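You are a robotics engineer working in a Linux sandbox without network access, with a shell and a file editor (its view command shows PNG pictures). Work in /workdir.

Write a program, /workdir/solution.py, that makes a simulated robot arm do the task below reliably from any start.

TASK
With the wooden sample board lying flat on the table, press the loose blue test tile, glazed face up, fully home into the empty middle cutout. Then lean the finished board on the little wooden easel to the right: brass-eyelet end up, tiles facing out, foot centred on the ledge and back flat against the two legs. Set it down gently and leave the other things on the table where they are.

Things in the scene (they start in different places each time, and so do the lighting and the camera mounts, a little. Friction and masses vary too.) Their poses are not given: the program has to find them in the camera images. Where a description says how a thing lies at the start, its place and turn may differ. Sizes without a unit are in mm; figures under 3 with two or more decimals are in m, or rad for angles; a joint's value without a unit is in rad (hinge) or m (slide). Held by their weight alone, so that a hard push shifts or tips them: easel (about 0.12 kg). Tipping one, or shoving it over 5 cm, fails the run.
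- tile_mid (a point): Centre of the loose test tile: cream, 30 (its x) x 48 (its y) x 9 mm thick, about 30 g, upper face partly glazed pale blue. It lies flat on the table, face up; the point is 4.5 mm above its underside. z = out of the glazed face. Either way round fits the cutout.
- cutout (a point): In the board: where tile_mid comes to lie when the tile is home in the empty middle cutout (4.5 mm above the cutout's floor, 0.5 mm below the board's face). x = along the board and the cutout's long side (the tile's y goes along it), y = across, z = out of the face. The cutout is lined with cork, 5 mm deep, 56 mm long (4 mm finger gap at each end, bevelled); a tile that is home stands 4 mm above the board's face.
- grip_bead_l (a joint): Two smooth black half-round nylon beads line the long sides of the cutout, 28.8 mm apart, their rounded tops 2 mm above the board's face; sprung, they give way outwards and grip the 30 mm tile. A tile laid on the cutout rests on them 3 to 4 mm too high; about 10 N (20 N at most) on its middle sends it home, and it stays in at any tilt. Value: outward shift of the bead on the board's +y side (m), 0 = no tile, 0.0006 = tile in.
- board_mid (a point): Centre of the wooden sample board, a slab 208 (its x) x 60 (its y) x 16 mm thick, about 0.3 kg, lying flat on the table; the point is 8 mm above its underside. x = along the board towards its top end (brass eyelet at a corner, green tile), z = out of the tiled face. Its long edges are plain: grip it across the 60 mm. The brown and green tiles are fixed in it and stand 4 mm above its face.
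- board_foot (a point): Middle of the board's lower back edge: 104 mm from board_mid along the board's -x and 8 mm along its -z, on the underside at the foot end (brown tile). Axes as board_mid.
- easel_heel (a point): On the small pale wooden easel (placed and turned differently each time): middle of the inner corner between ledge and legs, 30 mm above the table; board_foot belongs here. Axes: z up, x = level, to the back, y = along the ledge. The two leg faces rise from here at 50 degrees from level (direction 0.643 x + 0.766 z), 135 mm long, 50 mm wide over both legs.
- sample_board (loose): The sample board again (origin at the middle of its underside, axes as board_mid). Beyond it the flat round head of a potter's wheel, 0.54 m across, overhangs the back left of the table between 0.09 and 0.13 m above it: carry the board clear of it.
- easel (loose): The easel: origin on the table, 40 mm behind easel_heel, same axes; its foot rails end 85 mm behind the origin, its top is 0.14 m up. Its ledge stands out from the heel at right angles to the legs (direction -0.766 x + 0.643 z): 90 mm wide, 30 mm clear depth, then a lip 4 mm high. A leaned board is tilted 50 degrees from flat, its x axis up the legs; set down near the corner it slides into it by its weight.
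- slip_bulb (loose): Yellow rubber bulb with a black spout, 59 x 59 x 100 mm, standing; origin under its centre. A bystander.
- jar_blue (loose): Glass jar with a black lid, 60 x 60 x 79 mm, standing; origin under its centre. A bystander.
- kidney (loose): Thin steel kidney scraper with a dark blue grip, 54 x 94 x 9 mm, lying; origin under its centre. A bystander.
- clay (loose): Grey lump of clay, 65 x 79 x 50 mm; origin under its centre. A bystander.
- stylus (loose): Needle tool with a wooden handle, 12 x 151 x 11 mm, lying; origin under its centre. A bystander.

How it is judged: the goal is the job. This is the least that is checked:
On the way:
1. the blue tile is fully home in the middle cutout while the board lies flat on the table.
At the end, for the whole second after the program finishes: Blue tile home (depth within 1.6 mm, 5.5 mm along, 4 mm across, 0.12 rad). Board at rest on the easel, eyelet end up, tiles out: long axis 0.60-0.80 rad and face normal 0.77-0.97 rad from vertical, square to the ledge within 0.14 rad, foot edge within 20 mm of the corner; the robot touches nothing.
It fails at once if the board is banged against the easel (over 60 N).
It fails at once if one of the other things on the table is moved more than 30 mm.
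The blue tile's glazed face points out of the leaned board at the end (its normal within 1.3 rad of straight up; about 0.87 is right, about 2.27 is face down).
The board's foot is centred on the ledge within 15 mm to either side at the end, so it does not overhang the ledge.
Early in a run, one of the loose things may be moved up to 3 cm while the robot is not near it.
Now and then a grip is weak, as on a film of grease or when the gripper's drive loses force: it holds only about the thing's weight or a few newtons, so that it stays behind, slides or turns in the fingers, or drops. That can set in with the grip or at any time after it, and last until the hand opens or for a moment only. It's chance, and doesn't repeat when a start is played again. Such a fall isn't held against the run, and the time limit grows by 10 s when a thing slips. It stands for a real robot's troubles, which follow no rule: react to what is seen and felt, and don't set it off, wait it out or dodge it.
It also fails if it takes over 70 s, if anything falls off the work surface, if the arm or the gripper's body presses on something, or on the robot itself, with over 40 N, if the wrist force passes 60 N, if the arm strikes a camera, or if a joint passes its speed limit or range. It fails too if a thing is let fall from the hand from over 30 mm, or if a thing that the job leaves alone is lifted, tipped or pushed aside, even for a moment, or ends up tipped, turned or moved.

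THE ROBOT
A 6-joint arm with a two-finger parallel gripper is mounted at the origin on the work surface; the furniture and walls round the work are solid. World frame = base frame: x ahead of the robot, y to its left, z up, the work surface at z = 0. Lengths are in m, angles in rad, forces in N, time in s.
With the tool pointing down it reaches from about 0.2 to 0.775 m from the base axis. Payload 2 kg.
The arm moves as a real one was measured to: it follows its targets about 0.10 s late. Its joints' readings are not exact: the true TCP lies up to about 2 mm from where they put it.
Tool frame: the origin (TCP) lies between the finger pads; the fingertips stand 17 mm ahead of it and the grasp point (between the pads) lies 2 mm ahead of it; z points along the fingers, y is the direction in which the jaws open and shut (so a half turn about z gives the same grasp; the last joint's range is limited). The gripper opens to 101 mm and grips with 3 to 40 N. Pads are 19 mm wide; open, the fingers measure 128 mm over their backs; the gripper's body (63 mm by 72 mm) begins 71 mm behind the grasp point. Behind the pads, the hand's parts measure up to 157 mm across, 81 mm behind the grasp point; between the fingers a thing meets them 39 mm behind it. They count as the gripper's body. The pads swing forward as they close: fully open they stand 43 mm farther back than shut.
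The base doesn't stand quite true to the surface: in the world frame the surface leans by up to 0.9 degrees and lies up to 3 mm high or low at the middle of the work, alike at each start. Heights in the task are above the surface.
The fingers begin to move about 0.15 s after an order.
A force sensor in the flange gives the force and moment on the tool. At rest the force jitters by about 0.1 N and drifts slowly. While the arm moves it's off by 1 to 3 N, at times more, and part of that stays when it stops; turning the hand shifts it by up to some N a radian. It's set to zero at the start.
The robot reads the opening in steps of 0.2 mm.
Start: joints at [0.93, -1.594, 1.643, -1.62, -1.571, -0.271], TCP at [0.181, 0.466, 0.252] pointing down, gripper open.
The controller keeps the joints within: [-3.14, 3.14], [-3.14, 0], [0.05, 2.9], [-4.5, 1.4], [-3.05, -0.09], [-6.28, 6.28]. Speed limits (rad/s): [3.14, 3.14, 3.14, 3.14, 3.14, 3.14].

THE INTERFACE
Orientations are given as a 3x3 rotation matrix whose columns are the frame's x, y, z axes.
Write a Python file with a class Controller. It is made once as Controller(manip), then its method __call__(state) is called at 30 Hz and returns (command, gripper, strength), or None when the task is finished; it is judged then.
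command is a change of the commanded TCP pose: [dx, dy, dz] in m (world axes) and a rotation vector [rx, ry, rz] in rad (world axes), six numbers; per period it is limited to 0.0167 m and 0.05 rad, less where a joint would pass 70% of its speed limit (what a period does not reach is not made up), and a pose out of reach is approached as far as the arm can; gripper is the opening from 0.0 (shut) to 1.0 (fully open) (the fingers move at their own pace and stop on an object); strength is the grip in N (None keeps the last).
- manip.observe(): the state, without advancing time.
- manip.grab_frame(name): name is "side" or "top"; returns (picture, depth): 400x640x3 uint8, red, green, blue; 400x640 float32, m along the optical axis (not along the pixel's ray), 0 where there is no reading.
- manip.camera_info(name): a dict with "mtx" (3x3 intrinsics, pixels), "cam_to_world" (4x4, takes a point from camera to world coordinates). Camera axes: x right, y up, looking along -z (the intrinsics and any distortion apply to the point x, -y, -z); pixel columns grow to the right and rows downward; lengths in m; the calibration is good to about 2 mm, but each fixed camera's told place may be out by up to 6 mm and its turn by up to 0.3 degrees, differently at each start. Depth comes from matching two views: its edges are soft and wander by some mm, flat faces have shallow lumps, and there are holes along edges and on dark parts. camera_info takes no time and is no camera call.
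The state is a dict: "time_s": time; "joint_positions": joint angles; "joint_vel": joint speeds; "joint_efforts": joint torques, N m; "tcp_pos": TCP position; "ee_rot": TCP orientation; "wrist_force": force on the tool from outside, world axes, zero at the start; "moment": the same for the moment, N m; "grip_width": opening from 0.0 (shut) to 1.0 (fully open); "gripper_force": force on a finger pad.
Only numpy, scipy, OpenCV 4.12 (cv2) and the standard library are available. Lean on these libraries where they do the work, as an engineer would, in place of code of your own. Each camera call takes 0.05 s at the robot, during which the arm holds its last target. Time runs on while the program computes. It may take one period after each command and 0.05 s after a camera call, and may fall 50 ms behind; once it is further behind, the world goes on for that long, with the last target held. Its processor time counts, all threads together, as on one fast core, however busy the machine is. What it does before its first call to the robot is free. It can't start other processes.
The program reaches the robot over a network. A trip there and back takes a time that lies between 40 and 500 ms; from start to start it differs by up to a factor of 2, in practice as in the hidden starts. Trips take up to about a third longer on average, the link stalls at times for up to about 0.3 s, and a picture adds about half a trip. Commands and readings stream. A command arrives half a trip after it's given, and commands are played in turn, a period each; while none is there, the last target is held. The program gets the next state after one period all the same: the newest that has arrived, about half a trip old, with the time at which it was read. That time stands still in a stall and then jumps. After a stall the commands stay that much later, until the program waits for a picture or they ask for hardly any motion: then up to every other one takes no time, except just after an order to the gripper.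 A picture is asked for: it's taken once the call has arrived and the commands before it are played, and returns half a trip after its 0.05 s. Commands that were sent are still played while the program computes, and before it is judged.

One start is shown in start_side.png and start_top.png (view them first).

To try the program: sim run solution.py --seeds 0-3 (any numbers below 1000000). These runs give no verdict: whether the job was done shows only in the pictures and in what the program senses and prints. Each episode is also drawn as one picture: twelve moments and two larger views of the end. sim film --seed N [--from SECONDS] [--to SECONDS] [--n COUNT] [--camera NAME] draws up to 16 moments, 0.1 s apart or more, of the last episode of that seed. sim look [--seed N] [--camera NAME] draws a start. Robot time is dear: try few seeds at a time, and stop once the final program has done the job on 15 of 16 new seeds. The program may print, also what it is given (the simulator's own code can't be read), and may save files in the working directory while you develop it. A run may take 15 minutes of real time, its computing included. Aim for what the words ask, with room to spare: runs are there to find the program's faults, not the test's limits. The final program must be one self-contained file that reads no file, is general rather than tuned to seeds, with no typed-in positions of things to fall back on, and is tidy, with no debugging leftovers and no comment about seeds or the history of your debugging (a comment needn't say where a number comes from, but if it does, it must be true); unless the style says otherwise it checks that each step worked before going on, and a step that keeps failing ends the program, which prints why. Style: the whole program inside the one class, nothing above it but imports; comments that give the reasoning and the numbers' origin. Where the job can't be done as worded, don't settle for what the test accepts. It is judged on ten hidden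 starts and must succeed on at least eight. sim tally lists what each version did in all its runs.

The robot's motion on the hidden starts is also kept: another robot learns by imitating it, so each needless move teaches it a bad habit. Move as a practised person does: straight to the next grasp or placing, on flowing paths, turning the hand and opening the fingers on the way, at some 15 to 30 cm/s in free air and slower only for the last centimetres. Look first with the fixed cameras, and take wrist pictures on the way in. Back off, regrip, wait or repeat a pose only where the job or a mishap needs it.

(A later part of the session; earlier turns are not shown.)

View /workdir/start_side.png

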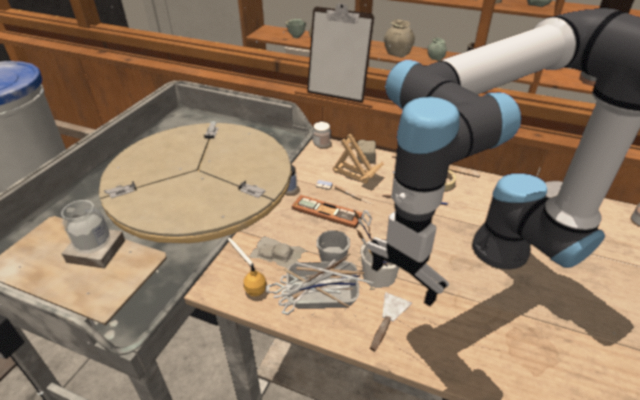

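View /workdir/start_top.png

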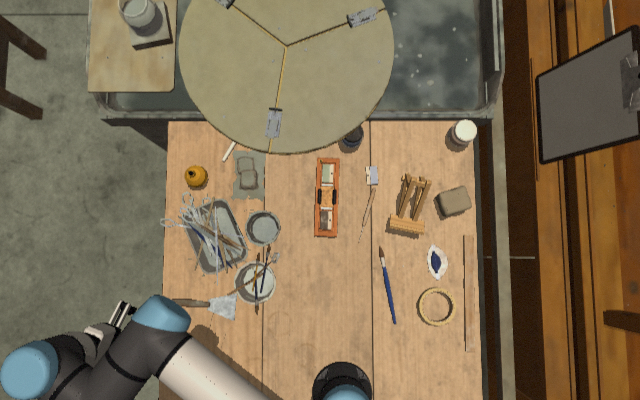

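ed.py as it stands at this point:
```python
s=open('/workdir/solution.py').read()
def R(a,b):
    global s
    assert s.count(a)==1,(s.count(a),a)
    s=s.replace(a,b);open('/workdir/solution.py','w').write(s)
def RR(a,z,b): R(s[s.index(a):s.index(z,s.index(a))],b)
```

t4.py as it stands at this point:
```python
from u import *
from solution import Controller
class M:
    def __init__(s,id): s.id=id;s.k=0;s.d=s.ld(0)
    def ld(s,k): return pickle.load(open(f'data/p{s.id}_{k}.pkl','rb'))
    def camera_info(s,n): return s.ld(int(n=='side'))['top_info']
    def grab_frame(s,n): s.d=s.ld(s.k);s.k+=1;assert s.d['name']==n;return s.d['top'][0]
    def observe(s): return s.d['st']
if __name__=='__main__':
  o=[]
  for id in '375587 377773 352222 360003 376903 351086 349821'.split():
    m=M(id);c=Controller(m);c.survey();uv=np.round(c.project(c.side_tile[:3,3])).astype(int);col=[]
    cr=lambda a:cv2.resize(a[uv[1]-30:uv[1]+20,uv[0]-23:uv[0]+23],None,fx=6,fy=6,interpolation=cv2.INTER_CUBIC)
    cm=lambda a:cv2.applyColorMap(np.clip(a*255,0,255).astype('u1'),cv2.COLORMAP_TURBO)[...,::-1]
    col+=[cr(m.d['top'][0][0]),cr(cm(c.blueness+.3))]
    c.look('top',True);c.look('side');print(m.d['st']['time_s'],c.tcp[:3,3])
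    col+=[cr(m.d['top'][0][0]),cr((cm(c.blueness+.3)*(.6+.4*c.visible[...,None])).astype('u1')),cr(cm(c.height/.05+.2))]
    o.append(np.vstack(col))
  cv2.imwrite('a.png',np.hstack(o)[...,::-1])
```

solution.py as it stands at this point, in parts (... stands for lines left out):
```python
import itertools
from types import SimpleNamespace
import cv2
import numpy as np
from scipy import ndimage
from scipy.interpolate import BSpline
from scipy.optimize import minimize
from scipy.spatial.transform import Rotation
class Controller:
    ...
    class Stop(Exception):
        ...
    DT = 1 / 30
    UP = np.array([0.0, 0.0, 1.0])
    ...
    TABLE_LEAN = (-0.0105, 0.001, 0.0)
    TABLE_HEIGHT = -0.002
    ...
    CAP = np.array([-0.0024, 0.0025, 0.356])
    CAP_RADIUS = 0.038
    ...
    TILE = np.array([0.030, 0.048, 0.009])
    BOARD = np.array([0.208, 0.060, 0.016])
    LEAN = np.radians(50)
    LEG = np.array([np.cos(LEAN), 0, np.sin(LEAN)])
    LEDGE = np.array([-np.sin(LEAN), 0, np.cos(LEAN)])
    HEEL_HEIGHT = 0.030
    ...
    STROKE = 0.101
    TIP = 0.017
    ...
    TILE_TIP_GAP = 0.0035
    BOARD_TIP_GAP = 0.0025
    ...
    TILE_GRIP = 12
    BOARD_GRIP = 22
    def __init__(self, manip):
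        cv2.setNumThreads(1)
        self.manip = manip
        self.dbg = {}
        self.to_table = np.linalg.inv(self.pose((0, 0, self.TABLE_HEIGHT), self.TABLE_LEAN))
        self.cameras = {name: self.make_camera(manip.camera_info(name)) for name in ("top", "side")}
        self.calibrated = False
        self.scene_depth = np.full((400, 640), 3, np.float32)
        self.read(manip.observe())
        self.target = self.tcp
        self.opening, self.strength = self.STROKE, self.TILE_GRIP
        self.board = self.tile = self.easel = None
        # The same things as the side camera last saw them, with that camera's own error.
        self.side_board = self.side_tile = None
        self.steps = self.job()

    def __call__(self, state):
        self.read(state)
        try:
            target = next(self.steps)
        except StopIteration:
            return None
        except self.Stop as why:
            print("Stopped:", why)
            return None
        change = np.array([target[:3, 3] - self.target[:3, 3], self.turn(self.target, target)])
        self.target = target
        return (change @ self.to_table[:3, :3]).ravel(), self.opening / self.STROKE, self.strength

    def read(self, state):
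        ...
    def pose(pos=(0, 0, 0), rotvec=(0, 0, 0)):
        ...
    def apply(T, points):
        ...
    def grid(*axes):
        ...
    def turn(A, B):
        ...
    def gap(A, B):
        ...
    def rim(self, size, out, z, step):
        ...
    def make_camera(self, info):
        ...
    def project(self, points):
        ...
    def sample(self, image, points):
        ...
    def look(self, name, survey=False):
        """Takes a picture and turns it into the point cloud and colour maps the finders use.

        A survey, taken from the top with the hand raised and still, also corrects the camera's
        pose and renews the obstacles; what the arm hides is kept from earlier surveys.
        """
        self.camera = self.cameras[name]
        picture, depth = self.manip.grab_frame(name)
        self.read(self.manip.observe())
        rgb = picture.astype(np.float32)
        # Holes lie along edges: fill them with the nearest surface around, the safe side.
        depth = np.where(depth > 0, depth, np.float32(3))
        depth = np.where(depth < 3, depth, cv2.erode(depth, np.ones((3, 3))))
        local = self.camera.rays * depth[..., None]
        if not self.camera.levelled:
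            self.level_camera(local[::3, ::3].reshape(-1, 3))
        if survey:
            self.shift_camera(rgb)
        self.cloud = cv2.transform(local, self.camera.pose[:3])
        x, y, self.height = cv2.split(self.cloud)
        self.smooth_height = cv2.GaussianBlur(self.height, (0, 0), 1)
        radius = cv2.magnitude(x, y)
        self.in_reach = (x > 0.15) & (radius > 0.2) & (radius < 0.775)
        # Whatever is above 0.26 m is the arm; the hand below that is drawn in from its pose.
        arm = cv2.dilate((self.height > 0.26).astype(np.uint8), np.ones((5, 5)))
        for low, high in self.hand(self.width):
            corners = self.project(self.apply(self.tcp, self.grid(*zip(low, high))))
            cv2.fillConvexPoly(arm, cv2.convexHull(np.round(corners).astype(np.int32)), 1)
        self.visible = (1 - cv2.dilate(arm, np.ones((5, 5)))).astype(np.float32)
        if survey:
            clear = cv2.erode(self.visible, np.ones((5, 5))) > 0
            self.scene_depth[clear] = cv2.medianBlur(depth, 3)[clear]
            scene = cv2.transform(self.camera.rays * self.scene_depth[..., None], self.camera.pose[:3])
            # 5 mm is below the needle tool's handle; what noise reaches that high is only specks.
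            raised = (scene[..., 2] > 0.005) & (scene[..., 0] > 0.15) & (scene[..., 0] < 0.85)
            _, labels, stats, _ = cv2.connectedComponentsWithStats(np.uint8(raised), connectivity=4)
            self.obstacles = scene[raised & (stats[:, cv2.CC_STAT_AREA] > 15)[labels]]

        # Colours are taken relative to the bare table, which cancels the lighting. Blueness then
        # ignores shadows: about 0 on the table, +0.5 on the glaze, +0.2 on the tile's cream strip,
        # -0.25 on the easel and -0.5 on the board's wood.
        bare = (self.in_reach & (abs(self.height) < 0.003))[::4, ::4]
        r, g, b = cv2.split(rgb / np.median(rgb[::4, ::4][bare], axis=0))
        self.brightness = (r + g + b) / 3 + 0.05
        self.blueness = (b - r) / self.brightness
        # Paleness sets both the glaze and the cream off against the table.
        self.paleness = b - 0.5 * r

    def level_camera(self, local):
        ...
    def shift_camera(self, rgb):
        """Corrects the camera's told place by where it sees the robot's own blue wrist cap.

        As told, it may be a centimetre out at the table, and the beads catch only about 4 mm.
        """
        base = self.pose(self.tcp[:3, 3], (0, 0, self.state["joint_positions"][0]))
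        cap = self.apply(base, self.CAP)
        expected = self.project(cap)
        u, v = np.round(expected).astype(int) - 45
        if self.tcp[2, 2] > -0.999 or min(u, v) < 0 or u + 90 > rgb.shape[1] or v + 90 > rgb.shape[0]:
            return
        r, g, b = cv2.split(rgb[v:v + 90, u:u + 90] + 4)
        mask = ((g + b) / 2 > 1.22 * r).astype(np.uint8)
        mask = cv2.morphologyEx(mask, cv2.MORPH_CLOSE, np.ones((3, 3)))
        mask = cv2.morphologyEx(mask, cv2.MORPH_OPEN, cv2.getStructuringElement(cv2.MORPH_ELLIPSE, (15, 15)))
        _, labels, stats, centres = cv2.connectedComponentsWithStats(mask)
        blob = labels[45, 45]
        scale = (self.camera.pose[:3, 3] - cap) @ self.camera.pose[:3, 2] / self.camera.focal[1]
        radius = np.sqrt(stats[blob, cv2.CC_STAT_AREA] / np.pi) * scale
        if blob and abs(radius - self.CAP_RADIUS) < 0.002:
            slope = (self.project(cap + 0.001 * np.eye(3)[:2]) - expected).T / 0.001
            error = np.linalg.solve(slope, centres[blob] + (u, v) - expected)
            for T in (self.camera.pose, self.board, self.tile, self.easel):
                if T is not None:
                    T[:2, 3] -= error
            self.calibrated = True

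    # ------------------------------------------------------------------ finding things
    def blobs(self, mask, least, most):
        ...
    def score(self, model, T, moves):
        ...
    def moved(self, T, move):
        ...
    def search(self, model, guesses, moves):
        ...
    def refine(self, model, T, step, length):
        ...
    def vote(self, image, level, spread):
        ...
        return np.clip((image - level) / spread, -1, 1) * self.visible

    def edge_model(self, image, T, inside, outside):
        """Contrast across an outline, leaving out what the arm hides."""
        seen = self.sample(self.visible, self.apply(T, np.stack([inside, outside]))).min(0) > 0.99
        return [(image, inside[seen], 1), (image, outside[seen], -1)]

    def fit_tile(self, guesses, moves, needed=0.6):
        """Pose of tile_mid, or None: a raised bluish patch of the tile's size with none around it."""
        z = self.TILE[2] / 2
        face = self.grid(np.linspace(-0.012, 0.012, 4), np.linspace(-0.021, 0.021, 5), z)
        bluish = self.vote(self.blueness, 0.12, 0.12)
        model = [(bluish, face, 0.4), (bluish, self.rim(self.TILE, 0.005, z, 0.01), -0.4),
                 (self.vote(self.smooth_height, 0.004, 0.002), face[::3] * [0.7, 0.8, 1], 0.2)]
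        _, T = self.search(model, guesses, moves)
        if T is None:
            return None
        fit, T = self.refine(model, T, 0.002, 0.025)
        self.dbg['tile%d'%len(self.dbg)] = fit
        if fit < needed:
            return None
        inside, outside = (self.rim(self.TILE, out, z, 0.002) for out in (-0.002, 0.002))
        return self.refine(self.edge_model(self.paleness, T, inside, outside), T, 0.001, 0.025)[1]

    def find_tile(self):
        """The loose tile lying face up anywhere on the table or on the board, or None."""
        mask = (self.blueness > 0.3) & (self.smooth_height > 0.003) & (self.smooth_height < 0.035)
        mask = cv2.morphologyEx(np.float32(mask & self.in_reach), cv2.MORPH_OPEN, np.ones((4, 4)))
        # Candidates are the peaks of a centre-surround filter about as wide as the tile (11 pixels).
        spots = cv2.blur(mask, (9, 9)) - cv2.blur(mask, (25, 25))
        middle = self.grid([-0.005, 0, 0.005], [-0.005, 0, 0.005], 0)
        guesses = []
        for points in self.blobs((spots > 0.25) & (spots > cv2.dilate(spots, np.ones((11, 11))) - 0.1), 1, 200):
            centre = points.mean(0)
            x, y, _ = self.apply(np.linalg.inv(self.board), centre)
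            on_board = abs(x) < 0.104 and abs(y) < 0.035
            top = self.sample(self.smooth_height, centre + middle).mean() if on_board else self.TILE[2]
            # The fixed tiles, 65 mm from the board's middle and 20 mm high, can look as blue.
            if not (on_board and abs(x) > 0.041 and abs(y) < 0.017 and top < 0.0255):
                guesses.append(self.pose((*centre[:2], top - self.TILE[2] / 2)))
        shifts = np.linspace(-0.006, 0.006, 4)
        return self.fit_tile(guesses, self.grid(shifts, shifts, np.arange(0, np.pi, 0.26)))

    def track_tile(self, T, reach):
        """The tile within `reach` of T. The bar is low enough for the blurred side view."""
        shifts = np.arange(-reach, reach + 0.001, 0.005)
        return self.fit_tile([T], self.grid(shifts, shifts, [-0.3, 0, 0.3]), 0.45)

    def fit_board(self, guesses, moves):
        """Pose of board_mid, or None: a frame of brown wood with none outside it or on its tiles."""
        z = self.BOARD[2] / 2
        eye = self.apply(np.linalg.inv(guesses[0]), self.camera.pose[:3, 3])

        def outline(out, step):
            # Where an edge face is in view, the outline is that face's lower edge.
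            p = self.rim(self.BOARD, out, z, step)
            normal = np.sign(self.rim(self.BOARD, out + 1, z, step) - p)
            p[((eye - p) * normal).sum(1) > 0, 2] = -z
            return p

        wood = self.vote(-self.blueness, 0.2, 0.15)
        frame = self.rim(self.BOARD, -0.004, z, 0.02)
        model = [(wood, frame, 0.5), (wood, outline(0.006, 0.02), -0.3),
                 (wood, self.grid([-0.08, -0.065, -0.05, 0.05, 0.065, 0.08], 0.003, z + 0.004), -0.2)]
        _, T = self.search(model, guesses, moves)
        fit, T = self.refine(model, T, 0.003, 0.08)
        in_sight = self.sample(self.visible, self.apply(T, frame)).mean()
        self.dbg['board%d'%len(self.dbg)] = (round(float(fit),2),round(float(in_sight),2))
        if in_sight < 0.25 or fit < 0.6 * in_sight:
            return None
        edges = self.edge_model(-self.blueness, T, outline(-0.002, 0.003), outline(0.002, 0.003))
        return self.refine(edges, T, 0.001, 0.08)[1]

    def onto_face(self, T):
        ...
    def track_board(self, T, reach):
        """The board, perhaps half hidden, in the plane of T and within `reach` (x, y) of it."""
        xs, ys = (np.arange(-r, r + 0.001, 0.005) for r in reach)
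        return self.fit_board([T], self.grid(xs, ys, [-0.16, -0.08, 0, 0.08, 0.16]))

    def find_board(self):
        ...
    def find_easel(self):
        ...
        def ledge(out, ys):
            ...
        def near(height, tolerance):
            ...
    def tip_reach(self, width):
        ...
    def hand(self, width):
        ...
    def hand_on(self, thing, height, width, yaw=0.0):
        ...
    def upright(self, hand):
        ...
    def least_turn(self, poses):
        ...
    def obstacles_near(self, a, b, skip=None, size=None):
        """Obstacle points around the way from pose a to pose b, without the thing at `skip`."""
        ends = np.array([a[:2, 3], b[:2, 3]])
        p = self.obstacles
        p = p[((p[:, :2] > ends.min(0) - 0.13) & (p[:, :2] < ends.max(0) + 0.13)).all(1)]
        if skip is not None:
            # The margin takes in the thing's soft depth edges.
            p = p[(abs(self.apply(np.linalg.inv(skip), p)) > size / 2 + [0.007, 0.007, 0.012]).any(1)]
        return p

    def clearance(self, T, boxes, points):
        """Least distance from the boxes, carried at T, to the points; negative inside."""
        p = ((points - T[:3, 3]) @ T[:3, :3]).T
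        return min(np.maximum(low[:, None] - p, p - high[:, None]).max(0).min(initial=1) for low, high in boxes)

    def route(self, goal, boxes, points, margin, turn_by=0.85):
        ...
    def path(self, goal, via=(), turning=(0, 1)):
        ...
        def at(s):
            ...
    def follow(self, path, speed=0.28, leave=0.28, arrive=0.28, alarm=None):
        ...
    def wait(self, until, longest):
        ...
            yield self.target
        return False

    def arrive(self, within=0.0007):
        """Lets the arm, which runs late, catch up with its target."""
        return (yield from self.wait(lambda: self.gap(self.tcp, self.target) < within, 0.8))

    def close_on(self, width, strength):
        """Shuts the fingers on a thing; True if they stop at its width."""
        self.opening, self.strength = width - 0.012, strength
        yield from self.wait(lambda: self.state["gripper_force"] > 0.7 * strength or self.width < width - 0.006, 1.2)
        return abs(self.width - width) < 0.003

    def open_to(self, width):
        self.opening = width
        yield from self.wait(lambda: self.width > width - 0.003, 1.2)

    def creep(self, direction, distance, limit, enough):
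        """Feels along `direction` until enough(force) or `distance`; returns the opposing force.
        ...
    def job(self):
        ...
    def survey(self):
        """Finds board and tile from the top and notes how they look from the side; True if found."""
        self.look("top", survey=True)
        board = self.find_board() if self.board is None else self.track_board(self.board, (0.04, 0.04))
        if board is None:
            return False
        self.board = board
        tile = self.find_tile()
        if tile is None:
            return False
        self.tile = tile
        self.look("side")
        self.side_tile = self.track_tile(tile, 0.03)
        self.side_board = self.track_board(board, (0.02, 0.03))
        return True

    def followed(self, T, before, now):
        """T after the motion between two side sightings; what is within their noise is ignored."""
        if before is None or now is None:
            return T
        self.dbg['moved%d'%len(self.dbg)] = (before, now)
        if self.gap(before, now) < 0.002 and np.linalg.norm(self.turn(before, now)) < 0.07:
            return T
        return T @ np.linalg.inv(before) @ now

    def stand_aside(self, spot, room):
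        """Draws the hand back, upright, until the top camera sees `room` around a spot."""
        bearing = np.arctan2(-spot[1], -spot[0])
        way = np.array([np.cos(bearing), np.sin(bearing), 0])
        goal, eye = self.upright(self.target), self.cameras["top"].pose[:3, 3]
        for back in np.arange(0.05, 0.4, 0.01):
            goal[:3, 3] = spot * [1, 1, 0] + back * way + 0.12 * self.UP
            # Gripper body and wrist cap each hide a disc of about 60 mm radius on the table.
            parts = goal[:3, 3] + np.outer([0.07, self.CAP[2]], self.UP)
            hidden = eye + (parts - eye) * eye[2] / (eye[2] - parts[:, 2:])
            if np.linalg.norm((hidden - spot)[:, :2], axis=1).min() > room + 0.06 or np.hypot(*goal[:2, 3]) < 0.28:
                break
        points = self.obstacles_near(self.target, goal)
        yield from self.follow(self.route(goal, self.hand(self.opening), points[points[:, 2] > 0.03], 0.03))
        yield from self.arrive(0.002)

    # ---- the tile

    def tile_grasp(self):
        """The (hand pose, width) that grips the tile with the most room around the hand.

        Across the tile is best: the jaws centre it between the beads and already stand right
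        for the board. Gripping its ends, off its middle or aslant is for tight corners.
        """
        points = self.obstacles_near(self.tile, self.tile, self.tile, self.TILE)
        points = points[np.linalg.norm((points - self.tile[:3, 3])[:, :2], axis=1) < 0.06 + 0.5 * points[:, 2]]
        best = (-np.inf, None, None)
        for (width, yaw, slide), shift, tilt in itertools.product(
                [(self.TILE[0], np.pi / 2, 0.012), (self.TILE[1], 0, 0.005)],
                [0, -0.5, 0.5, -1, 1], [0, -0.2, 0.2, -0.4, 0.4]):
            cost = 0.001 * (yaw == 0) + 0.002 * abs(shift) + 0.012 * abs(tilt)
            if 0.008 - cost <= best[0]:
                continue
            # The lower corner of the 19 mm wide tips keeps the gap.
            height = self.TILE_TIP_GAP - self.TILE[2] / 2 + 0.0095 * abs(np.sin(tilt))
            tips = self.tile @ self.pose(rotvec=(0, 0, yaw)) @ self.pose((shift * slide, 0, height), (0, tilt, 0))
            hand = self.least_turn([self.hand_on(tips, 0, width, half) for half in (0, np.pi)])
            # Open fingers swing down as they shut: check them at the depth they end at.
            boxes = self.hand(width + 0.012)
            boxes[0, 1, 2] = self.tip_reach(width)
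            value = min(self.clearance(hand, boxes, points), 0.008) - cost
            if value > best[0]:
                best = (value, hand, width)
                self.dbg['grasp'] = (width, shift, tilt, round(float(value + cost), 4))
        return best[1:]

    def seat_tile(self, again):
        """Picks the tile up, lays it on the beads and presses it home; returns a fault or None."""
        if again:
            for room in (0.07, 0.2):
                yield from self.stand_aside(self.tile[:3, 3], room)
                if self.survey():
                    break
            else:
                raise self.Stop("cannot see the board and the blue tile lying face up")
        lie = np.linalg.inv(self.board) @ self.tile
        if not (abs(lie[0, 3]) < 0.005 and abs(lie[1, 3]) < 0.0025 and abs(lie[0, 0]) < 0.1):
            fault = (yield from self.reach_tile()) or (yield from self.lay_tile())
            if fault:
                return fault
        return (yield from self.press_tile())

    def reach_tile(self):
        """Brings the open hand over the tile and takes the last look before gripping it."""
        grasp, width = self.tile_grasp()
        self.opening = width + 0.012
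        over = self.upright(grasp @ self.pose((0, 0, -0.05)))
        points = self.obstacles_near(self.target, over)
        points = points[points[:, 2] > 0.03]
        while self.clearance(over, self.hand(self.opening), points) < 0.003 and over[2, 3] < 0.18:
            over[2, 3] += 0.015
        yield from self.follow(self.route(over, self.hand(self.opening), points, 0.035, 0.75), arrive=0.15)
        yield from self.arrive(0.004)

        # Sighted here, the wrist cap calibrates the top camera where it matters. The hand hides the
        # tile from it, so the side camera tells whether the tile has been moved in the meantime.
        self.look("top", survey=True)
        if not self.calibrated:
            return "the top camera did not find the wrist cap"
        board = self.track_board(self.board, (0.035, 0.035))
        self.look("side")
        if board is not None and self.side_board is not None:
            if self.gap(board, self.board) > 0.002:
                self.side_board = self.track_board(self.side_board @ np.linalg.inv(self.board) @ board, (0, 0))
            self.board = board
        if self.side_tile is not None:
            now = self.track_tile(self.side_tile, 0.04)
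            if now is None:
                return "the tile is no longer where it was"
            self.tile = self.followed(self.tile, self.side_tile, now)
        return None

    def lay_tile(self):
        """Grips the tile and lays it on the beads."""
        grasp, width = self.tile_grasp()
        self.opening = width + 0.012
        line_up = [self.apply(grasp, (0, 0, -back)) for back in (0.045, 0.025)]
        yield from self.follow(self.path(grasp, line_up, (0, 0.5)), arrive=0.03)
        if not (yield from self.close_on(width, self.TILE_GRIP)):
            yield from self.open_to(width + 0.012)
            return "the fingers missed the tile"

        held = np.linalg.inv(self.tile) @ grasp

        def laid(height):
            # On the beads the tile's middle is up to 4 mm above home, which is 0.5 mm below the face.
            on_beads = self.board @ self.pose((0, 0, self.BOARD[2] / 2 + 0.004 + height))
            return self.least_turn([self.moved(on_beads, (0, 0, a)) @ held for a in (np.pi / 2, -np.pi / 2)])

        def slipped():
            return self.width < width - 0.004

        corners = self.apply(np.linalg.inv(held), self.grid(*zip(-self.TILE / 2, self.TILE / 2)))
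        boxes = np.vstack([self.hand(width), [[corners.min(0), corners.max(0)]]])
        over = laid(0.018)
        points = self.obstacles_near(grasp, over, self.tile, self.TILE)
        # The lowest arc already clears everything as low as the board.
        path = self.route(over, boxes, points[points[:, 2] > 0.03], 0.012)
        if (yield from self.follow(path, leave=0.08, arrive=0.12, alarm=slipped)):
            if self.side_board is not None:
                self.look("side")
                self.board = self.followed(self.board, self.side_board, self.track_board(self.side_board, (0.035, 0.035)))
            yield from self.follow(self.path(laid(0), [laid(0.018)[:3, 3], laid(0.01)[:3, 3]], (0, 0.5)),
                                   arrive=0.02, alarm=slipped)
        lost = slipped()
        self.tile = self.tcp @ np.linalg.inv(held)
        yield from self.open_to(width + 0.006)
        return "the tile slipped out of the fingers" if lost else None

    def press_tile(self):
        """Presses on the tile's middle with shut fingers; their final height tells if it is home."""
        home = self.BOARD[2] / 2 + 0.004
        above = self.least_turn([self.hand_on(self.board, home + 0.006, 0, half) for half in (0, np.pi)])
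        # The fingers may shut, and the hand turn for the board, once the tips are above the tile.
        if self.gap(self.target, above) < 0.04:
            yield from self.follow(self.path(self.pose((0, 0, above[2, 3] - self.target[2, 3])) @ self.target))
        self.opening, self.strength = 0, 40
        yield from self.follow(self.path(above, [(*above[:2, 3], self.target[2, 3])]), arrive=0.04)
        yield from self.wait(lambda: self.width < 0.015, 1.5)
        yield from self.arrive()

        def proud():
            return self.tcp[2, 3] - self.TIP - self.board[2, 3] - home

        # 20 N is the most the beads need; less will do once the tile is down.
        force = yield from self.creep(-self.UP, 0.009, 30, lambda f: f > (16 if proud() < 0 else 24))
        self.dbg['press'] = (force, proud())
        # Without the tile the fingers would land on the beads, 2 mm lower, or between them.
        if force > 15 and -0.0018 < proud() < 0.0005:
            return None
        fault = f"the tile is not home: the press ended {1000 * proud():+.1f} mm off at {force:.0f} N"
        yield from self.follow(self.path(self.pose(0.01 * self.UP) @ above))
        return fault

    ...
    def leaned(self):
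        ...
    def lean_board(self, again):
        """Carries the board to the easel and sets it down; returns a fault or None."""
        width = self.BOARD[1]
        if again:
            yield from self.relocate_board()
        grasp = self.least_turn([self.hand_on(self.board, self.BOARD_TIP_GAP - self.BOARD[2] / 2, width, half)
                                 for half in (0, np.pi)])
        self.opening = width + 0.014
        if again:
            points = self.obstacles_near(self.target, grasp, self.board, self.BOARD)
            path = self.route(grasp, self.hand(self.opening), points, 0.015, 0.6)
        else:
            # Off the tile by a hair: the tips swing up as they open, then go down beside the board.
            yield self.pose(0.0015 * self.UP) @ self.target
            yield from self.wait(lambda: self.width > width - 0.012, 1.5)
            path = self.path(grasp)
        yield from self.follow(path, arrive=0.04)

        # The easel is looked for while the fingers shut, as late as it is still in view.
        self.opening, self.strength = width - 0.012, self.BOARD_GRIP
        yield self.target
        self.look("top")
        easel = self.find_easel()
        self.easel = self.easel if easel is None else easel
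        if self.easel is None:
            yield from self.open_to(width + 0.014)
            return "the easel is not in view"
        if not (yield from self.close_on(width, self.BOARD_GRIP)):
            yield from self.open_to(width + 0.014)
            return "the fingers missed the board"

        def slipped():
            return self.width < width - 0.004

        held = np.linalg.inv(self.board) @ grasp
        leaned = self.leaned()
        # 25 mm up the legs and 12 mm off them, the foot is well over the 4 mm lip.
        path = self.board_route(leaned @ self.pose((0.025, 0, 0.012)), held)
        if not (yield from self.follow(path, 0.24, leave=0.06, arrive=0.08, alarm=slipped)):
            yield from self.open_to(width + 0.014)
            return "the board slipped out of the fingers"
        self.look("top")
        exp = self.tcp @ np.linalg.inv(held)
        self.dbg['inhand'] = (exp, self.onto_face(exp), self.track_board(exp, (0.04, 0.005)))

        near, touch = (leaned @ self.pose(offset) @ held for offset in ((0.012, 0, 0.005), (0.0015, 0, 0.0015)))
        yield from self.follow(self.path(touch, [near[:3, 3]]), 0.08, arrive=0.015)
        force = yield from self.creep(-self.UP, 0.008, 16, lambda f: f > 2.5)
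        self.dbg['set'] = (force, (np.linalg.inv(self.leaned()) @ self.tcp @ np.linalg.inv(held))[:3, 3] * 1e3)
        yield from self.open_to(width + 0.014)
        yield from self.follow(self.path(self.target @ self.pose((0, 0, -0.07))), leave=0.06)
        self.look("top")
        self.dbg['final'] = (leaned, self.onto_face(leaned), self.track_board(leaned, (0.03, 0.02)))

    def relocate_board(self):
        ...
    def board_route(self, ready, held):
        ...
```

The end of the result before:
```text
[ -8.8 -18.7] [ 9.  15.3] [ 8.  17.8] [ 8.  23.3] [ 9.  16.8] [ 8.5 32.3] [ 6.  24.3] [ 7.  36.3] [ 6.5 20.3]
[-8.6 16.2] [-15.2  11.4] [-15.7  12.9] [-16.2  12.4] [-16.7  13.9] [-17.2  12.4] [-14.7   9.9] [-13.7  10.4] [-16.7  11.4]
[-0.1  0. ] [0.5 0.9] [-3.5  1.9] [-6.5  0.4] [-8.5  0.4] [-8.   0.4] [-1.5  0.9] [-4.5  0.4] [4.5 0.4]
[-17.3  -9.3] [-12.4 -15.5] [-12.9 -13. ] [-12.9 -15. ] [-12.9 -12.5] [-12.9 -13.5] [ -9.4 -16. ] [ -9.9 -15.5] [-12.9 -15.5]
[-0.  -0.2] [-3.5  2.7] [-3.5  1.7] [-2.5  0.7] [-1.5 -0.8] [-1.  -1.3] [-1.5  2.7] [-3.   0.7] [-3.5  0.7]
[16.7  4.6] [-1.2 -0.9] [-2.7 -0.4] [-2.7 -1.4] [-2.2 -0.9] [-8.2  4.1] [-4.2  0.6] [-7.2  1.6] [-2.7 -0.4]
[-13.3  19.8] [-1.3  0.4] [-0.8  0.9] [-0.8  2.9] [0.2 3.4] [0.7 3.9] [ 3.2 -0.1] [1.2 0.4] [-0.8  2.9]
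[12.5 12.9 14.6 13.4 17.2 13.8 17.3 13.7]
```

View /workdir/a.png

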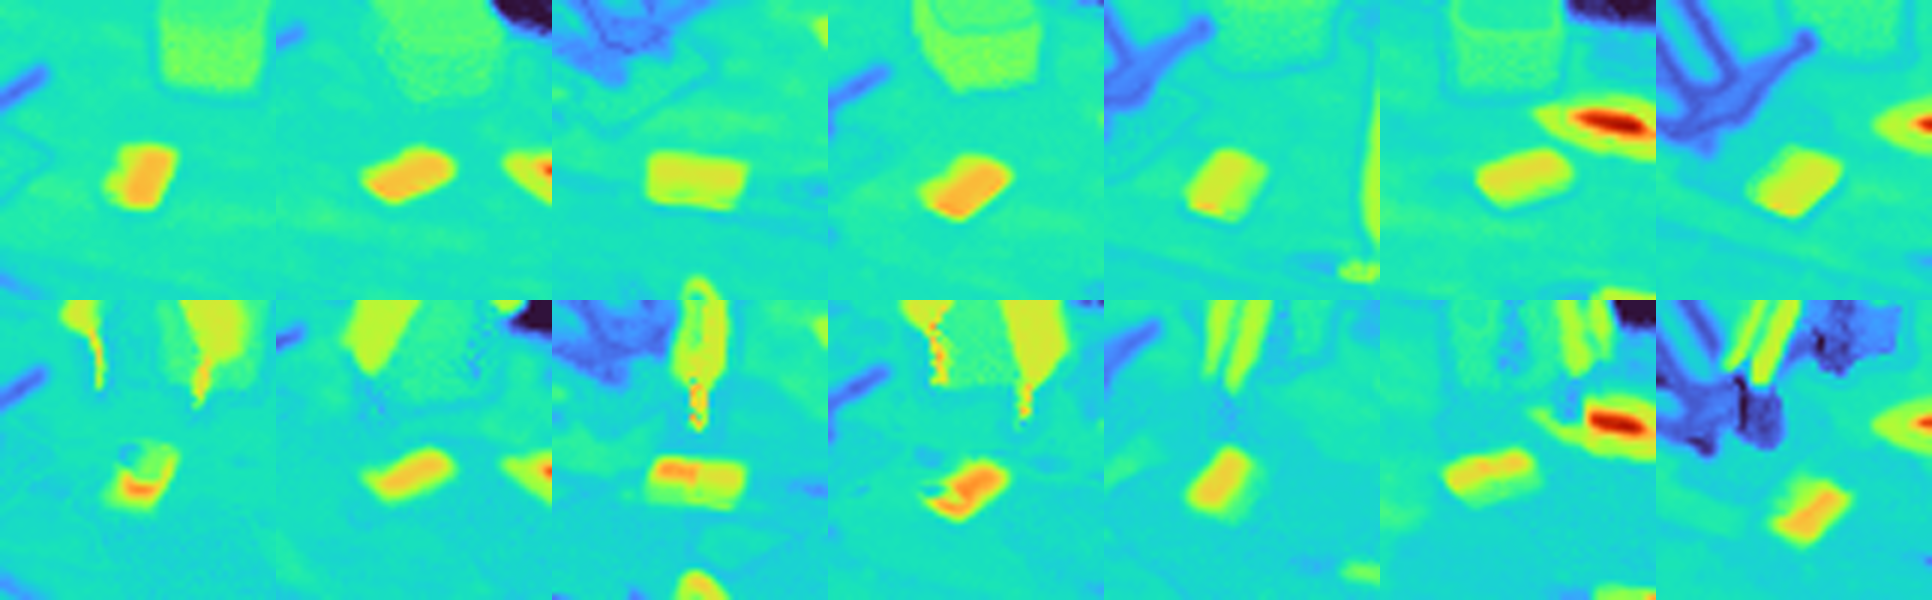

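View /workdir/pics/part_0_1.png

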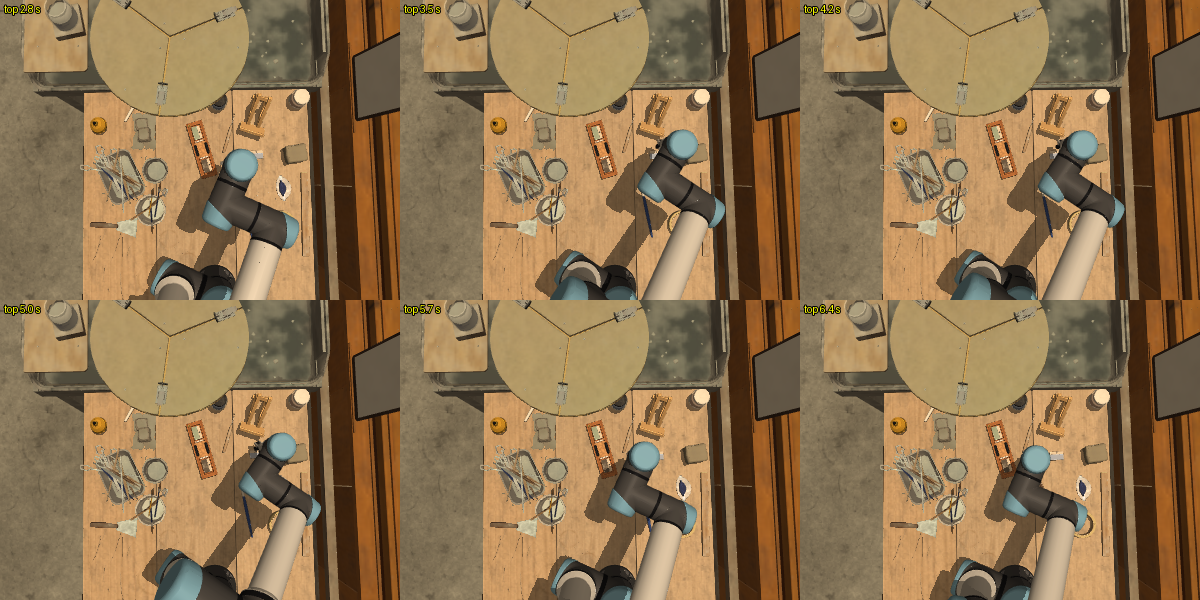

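```bash
cd /workdir; python3 - <<'E'
from ed import R,RR
import ed
R("(self.height > 0.26).astype(np.uint8), np.ones((5, 5)))","np.uint8(self.height > 0.26), np.ones((3, 3)))")
R("cv2.dilate(arm, np.ones((5, 5)))","cv2.dilate(arm, np.ones((3, 3)))")
R("cv2.erode(self.visible, np.ones((5, 5)))","cv2.erode(self.visible, np.ones((9, 9)))")
body=ed.s[ed.s.index("        z = self.TILE[2] / 2\n        face"):ed.s.index("    def find_tile")]
RR("    def fit_tile","    def find_tile","")
body=body.replace("        _, T = self.search(model, guesses, moves)\n","        shifts = np.linspace(-0.006, 0.006, 4)\n        _, T = self.search(model, guesses, self.grid(shifts, shifts, np.arange(0, np.pi, 0.26)))\n").replace("needed","0.6")
RR("        shifts = np.linspace(-0.006, 0.006, 4)\n","    def fit_board","\n        # The tile is a raised bluish patch of its own size with none around it.\n"+body+'''    def track_tile(self, T, reach):
        """The tile within `reach` of T, or None. Made for the side view, which is too blurred to
        tell a turn: only a shift is sought."""
        z = self.TILE[2] / 2
        bluish = np.clip(self.blueness / 0.3, 0, 1) * self.visible
        face = self.grid(np.linspace(-0.012, 0.012, 4), np.linspace(-0.021, 0.021, 5), z)
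        shifts = np.arange(-reach, reach + 0.001, 0.004)
        fit, T = self.search([(bluish, face, 1), (bluish, self.rim(self.TILE, 0.007, z, 0.008), -1)],
                             [T], self.grid(shifts, shifts, 0))
        inside, outside = (self.rim(self.TILE, out, z, 0.003) for out in (-0.004, 0.004))
        self.dbg['side%d'%len(self.dbg)] = fit
        if fit < 0.3 or self.sample(self.visible, self.apply(T, inside)).mean() < 0.8:
            return None
        edges = self.edge_model(bluish + PW * self.paleness, T, inside, outside)
        shifts = np.linspace(-0.006, 0.006, 17)
        return self.search(edges, [T], self.grid(shifts, shifts, 0))[1]

''')
R("# The fixed tiles, 65 mm","# The fixed tiles, 62 mm");R("abs(x) > 0.041","abs(x) > 0.038")
R("self.grid(xs, ys, [-0.16, -0.08, 0, 0.08, 0.16])","self.grid(xs, ys, [-0.1, 0, 0.1])")
R('''        board = self.find_board() if self.board is None else self.track_board(self.board, (0.04, 0.04))
''','''        board = None if self.board is None else self.track_board(self.board, (0.035, 0.035))
        board = self.find_board() if board is None else board
''')
R("self.track_tile(tile, 0.03)","self.track_tile(tile, 0.024)")
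RR("    def followed","    def stand_aside","")
# grasp with play
RR("    def tile_grasp","    def seat_tile",'''    def tile_grasp(self):
        """The (hand pose, tile width, opening) that grips the tile with room around the hand.

        Across the tile is best: the jaws centre it between the beads and already stand right
        for the board. A narrow opening, or a grip by its ends, off its middle or aslant is for
        tight corners, and each costs some millimetres of the room it wins (8 mm is ample).
        """
        points = self.obstacles_near(self.tile, self.tile, self.tile, self.TILE)
        points = points[np.linalg.norm((points - self.tile[:3, 3])[:, :2], axis=1) < 0.06 + 0.5 * points[:, 2]]
        best = (-np.inf,)
        for tilt, shift, (width, yaw, slide), play in itertools.product(
                [0, -0.2, 0.2, -0.4, 0.4], [0, -0.5, 0.5, -1, 1],
                [(self.TILE[0], np.pi / 2, 0.012), (self.TILE[1], 0, 0.005)], [0.018, 0.011]):
            cost = 0.002 * (play < 0.015) + 0.0025 * (yaw == 0) + 0.002 * abs(shift) + 0.015 * abs(tilt)
            if 0.008 - cost <= best[0]:
                continue
            # Aslant, it is the lower corner of the 19 mm wide tips that keeps the gap.
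            height = self.TILE_TIP_GAP - self.TILE[2] / 2 + 0.0095 * abs(np.sin(tilt))
            tips = self.moved(self.tile, (0, 0, yaw)) @ self.pose((shift * slide, 0, height), (0, tilt, 0))
            hand = self.least_turn([self.hand_on(tips, 0, width, half) for half in (0, np.pi)])
            # Open fingers swing down as they shut: check them at the depth they end at.
            boxes = self.hand(width + play)
            boxes[0, 1, 2] = self.tip_reach(width)
            value = min(self.clearance(hand, boxes, points), 0.008) - cost
            if value > best[0]:
                best = (value, hand, width, width + play)
                self.dbg['grasp'] = (width, play, shift, tilt, round(float(value + cost), 4))
        return best[1:]

''')
R('''        grasp, width = self.tile_grasp()
        self.opening = width + 0.012
        over = self.upright(grasp @ self.pose((0, 0, -0.05)))''','''        grasp, _, self.opening = self.tile_grasp()
        over = self.upright(grasp @ self.pose((0, 0, -0.06)))''')
RR('''        board = self.track_board(self.board, (0.035, 0.035))
        self.look("side")''',"        held = np.linalg.inv(self.tile)",'''        self.look("side")
        if self.side_tile is not None:
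            now = self.track_tile(self.side_tile, 0.036)
            if now is None:
                return "the tile is no longer where it was"
            # The hand's shadow alone can shift the side sighting by 4 mm.
            self.dbg['moved'] = (self.side_tile, now)
            if self.gap(now, self.side_tile) > 0.006:
                self.obstacles = self.without(self.obstacles, self.tile, self.TILE)
                self.tile = self.pose((now - self.side_tile)[:3, 3]) @ self.tile
        elif self.side_offset is not None:
            # The arm hid the tile from the side at first, so there is only a rough check.
            expected = self.pose(self.side_offset) @ self.tile
            now = self.track_tile(expected, 0.036)
            self.dbg['movedrough'] = (expected, now)
            if now is not None and self.gap(now, expected) > 0.009:
                return "the tile is no longer where it was"
        return None

    def lay_tile(self):
        """Grips the tile and lays it on the beads."""
        grasp, width, self.opening = self.tile_grasp()
        line_up = [self.apply(grasp, (0, 0, -back)) for back in (0.055, 0.03)]
        yield from self.follow(self.path(grasp, line_up, (0, 0.5)), arrive=0.03)
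        yield from self.start_closing(width, self.TILE_GRIP)
        # While the fingers shut, the top camera checks on the board, which may have been moved.
        self.look("top")
        board = self.track_board(self.board, (0.035, 0.035))
        self.board = self.board if board is None else board
        if not (yield from self.gripped(width)):
            yield from self.open_to(width + 0.011)
            return "the fingers missed the tile"

''')
RR("            if self.side_board is not None:\n                self.look","            yield from self.follow(self.path(laid(0)",'''            self.recheck_board()
''')
R("    def press_tile",'''    def recheck_board(self):
        """With the hand over the cutout, the side camera tells if the board was moved at the last moment."""
        if self.side_offset is not None:
            self.look("side")
            expected = self.pose(self.side_offset) @ self.board
            now = self.track_board(expected, (0.03, 0.03))
            self.dbg['movedB'] = (expected, now)
            if now is not None and self.gap(now, expected) > 0.008:
                self.board = self.pose((now - expected)[:3, 3]) @ self.board

    def press_tile''')
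R("""        self.side_board = self.track_board(board, (0.02, 0.03))
""","""        side_board = self.track_board(board, (0.015, 0.02))
        self.side_offset = None if side_board is None else (side_board - board)[:3, 3]
""")
RR("        # The same things as the side","        self.steps","""        # The side camera has its own error: where it saw the tile, and how far off it saw the board.
        self.side_tile = self.side_offset = None
""")
R("""                    T[:2, 3] -= error
""","""                    T[:2, 3] -= error
            if self.side_offset is not None:
                self.side_offset[:2] += error
""")
RR("    def close_on","    def open_to",'''    def start_closing(self, width, strength):
        self.opening, self.strength = width - 0.012, strength
        yield self.target

    def gripped(self, width):
        """Waits for the closing fingers; True if they stop at the thing's width."""
        def holding():
            return abs(self.width - width) < 0.0015 and self.state["gripper_force"] > 0.7 * self.strength

        yield from self.wait(lambda: holding() or self.width < width - 0.006, 1.0)
        return abs(self.width - width) < 0.003

''')
RR("        if skip is not None:","    def clearance",'''        return p if skip is None else self.without(p, skip, size)

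    def without(self, points, T, size):
        # The margin takes in the thing's soft depth edges.
        return points[(abs(self.apply(np.linalg.inv(T), points)) > size / 2 + [0.007, 0.007, 0.012]).any(1)]

''')
R("""        self.opening, self.strength = width - 0.012, self.BOARD_GRIP
        yield self.target
""","""        yield from self.start_closing(width, self.BOARD_GRIP)
""")
R("self.close_on(width, self.BOARD_GRIP)","self.gripped(width)")
E
cat > t5.py <<'E'
from t4 import *
import solution
np.set_printoptions(precision=1,suppress=True,linewidth=200)
for solution.PW in (0,1,2,4):
  E=[]
  for id in '375587 377773 352222 360003 376903 351086 349821 361887 377132'.split():
    m=M(id);c=Controller(m);c.survey();t0=c.tile
    c.look('top',True);c.look('side');b=c.track_tile(c.side_tile,.036)
    d=0
    if id in('351086','349821'): c.look('top');d=(c.find_tile()-c.tile)[:2,3]
    E.append(((b-c.side_tile)[:2,3]-d)@t0[:2,:2]*1e3)
    if solution.PW==0: print([round(float(v),2) for k,v in c.dbg.items() if k[0]=='s'],end='')
  print('\n',*E)
E
python3 t5.py
```

```text
[0.69, 0.64][0.72, 0.66][0.66, 0.6][0.73, 0.71][0.63, 0.42][0.73, 0.56][0.74, 0.56][0.7, 0.71][0.37, 0.65]
 [-0.8 -2.5] [0.7 2.5] [-1.5  0.7] [ 0.7 -0.8] [-1.5 -0. ] [-1.2 -0.7] [-0.6 -0.3] [0. 0.] [-0.  16.7]

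 [-0.8 -2.3] [1.5 0.7] [-0.8  0.7] [ 1.5 -1.5] [-0.8  1.5] [-1.2 -1.4] [-0.6  0.4] [ 0.8 -0.8] [ 0.8 16.7]

 [-0.8 -2.3] [1.5 0.7] [-0.8  0.7] [ 1.5 -0.8] [-0.8  1.5] [-0.5 -0.7] [-0.6  0.4] [0. 0.] [ 2.5 16.7]

 [-0.8 -3. ] [ 1.7 -0. ] [-0.   0.7] [ 1.7 -1. ] [-0.   2.2] [-0.5 -0.7] [0.2 1.2] [ 0.7 -0. ] [ 3.2 16.7]
```

```bash
cd /workdir; sed -i 's/bluish + PW \* self.paleness/bluish + 2 * self.paleness/' solution.py; python3 -c "
from t4 import *
m=M('377132');c=Controller(m);c.survey();print(c.side_tile[:3,3],c.tile[:3,3],c.side_offset)
o=[]
for k in (0,1):
  im=m.d['top'][0][0].copy();im[...,1]=im[...,1]*(.7+.3*c.visible);o.append(cv2.resize(im[100:320,270:470],None,fx=4,fy=4,interpolation=2))
  if k==0: c.look('top',True);c.look('side')
cv2.imwrite('a.png',np.hstack(o)[...,::-1])"
```

View /workdir/a.png

```text
[ 0.41239049 -0.14183289  0.0045    ] [ 0.40048833 -0.14810493  0.0045    ] [-0.00206317  0.00421315  0.        ]
```

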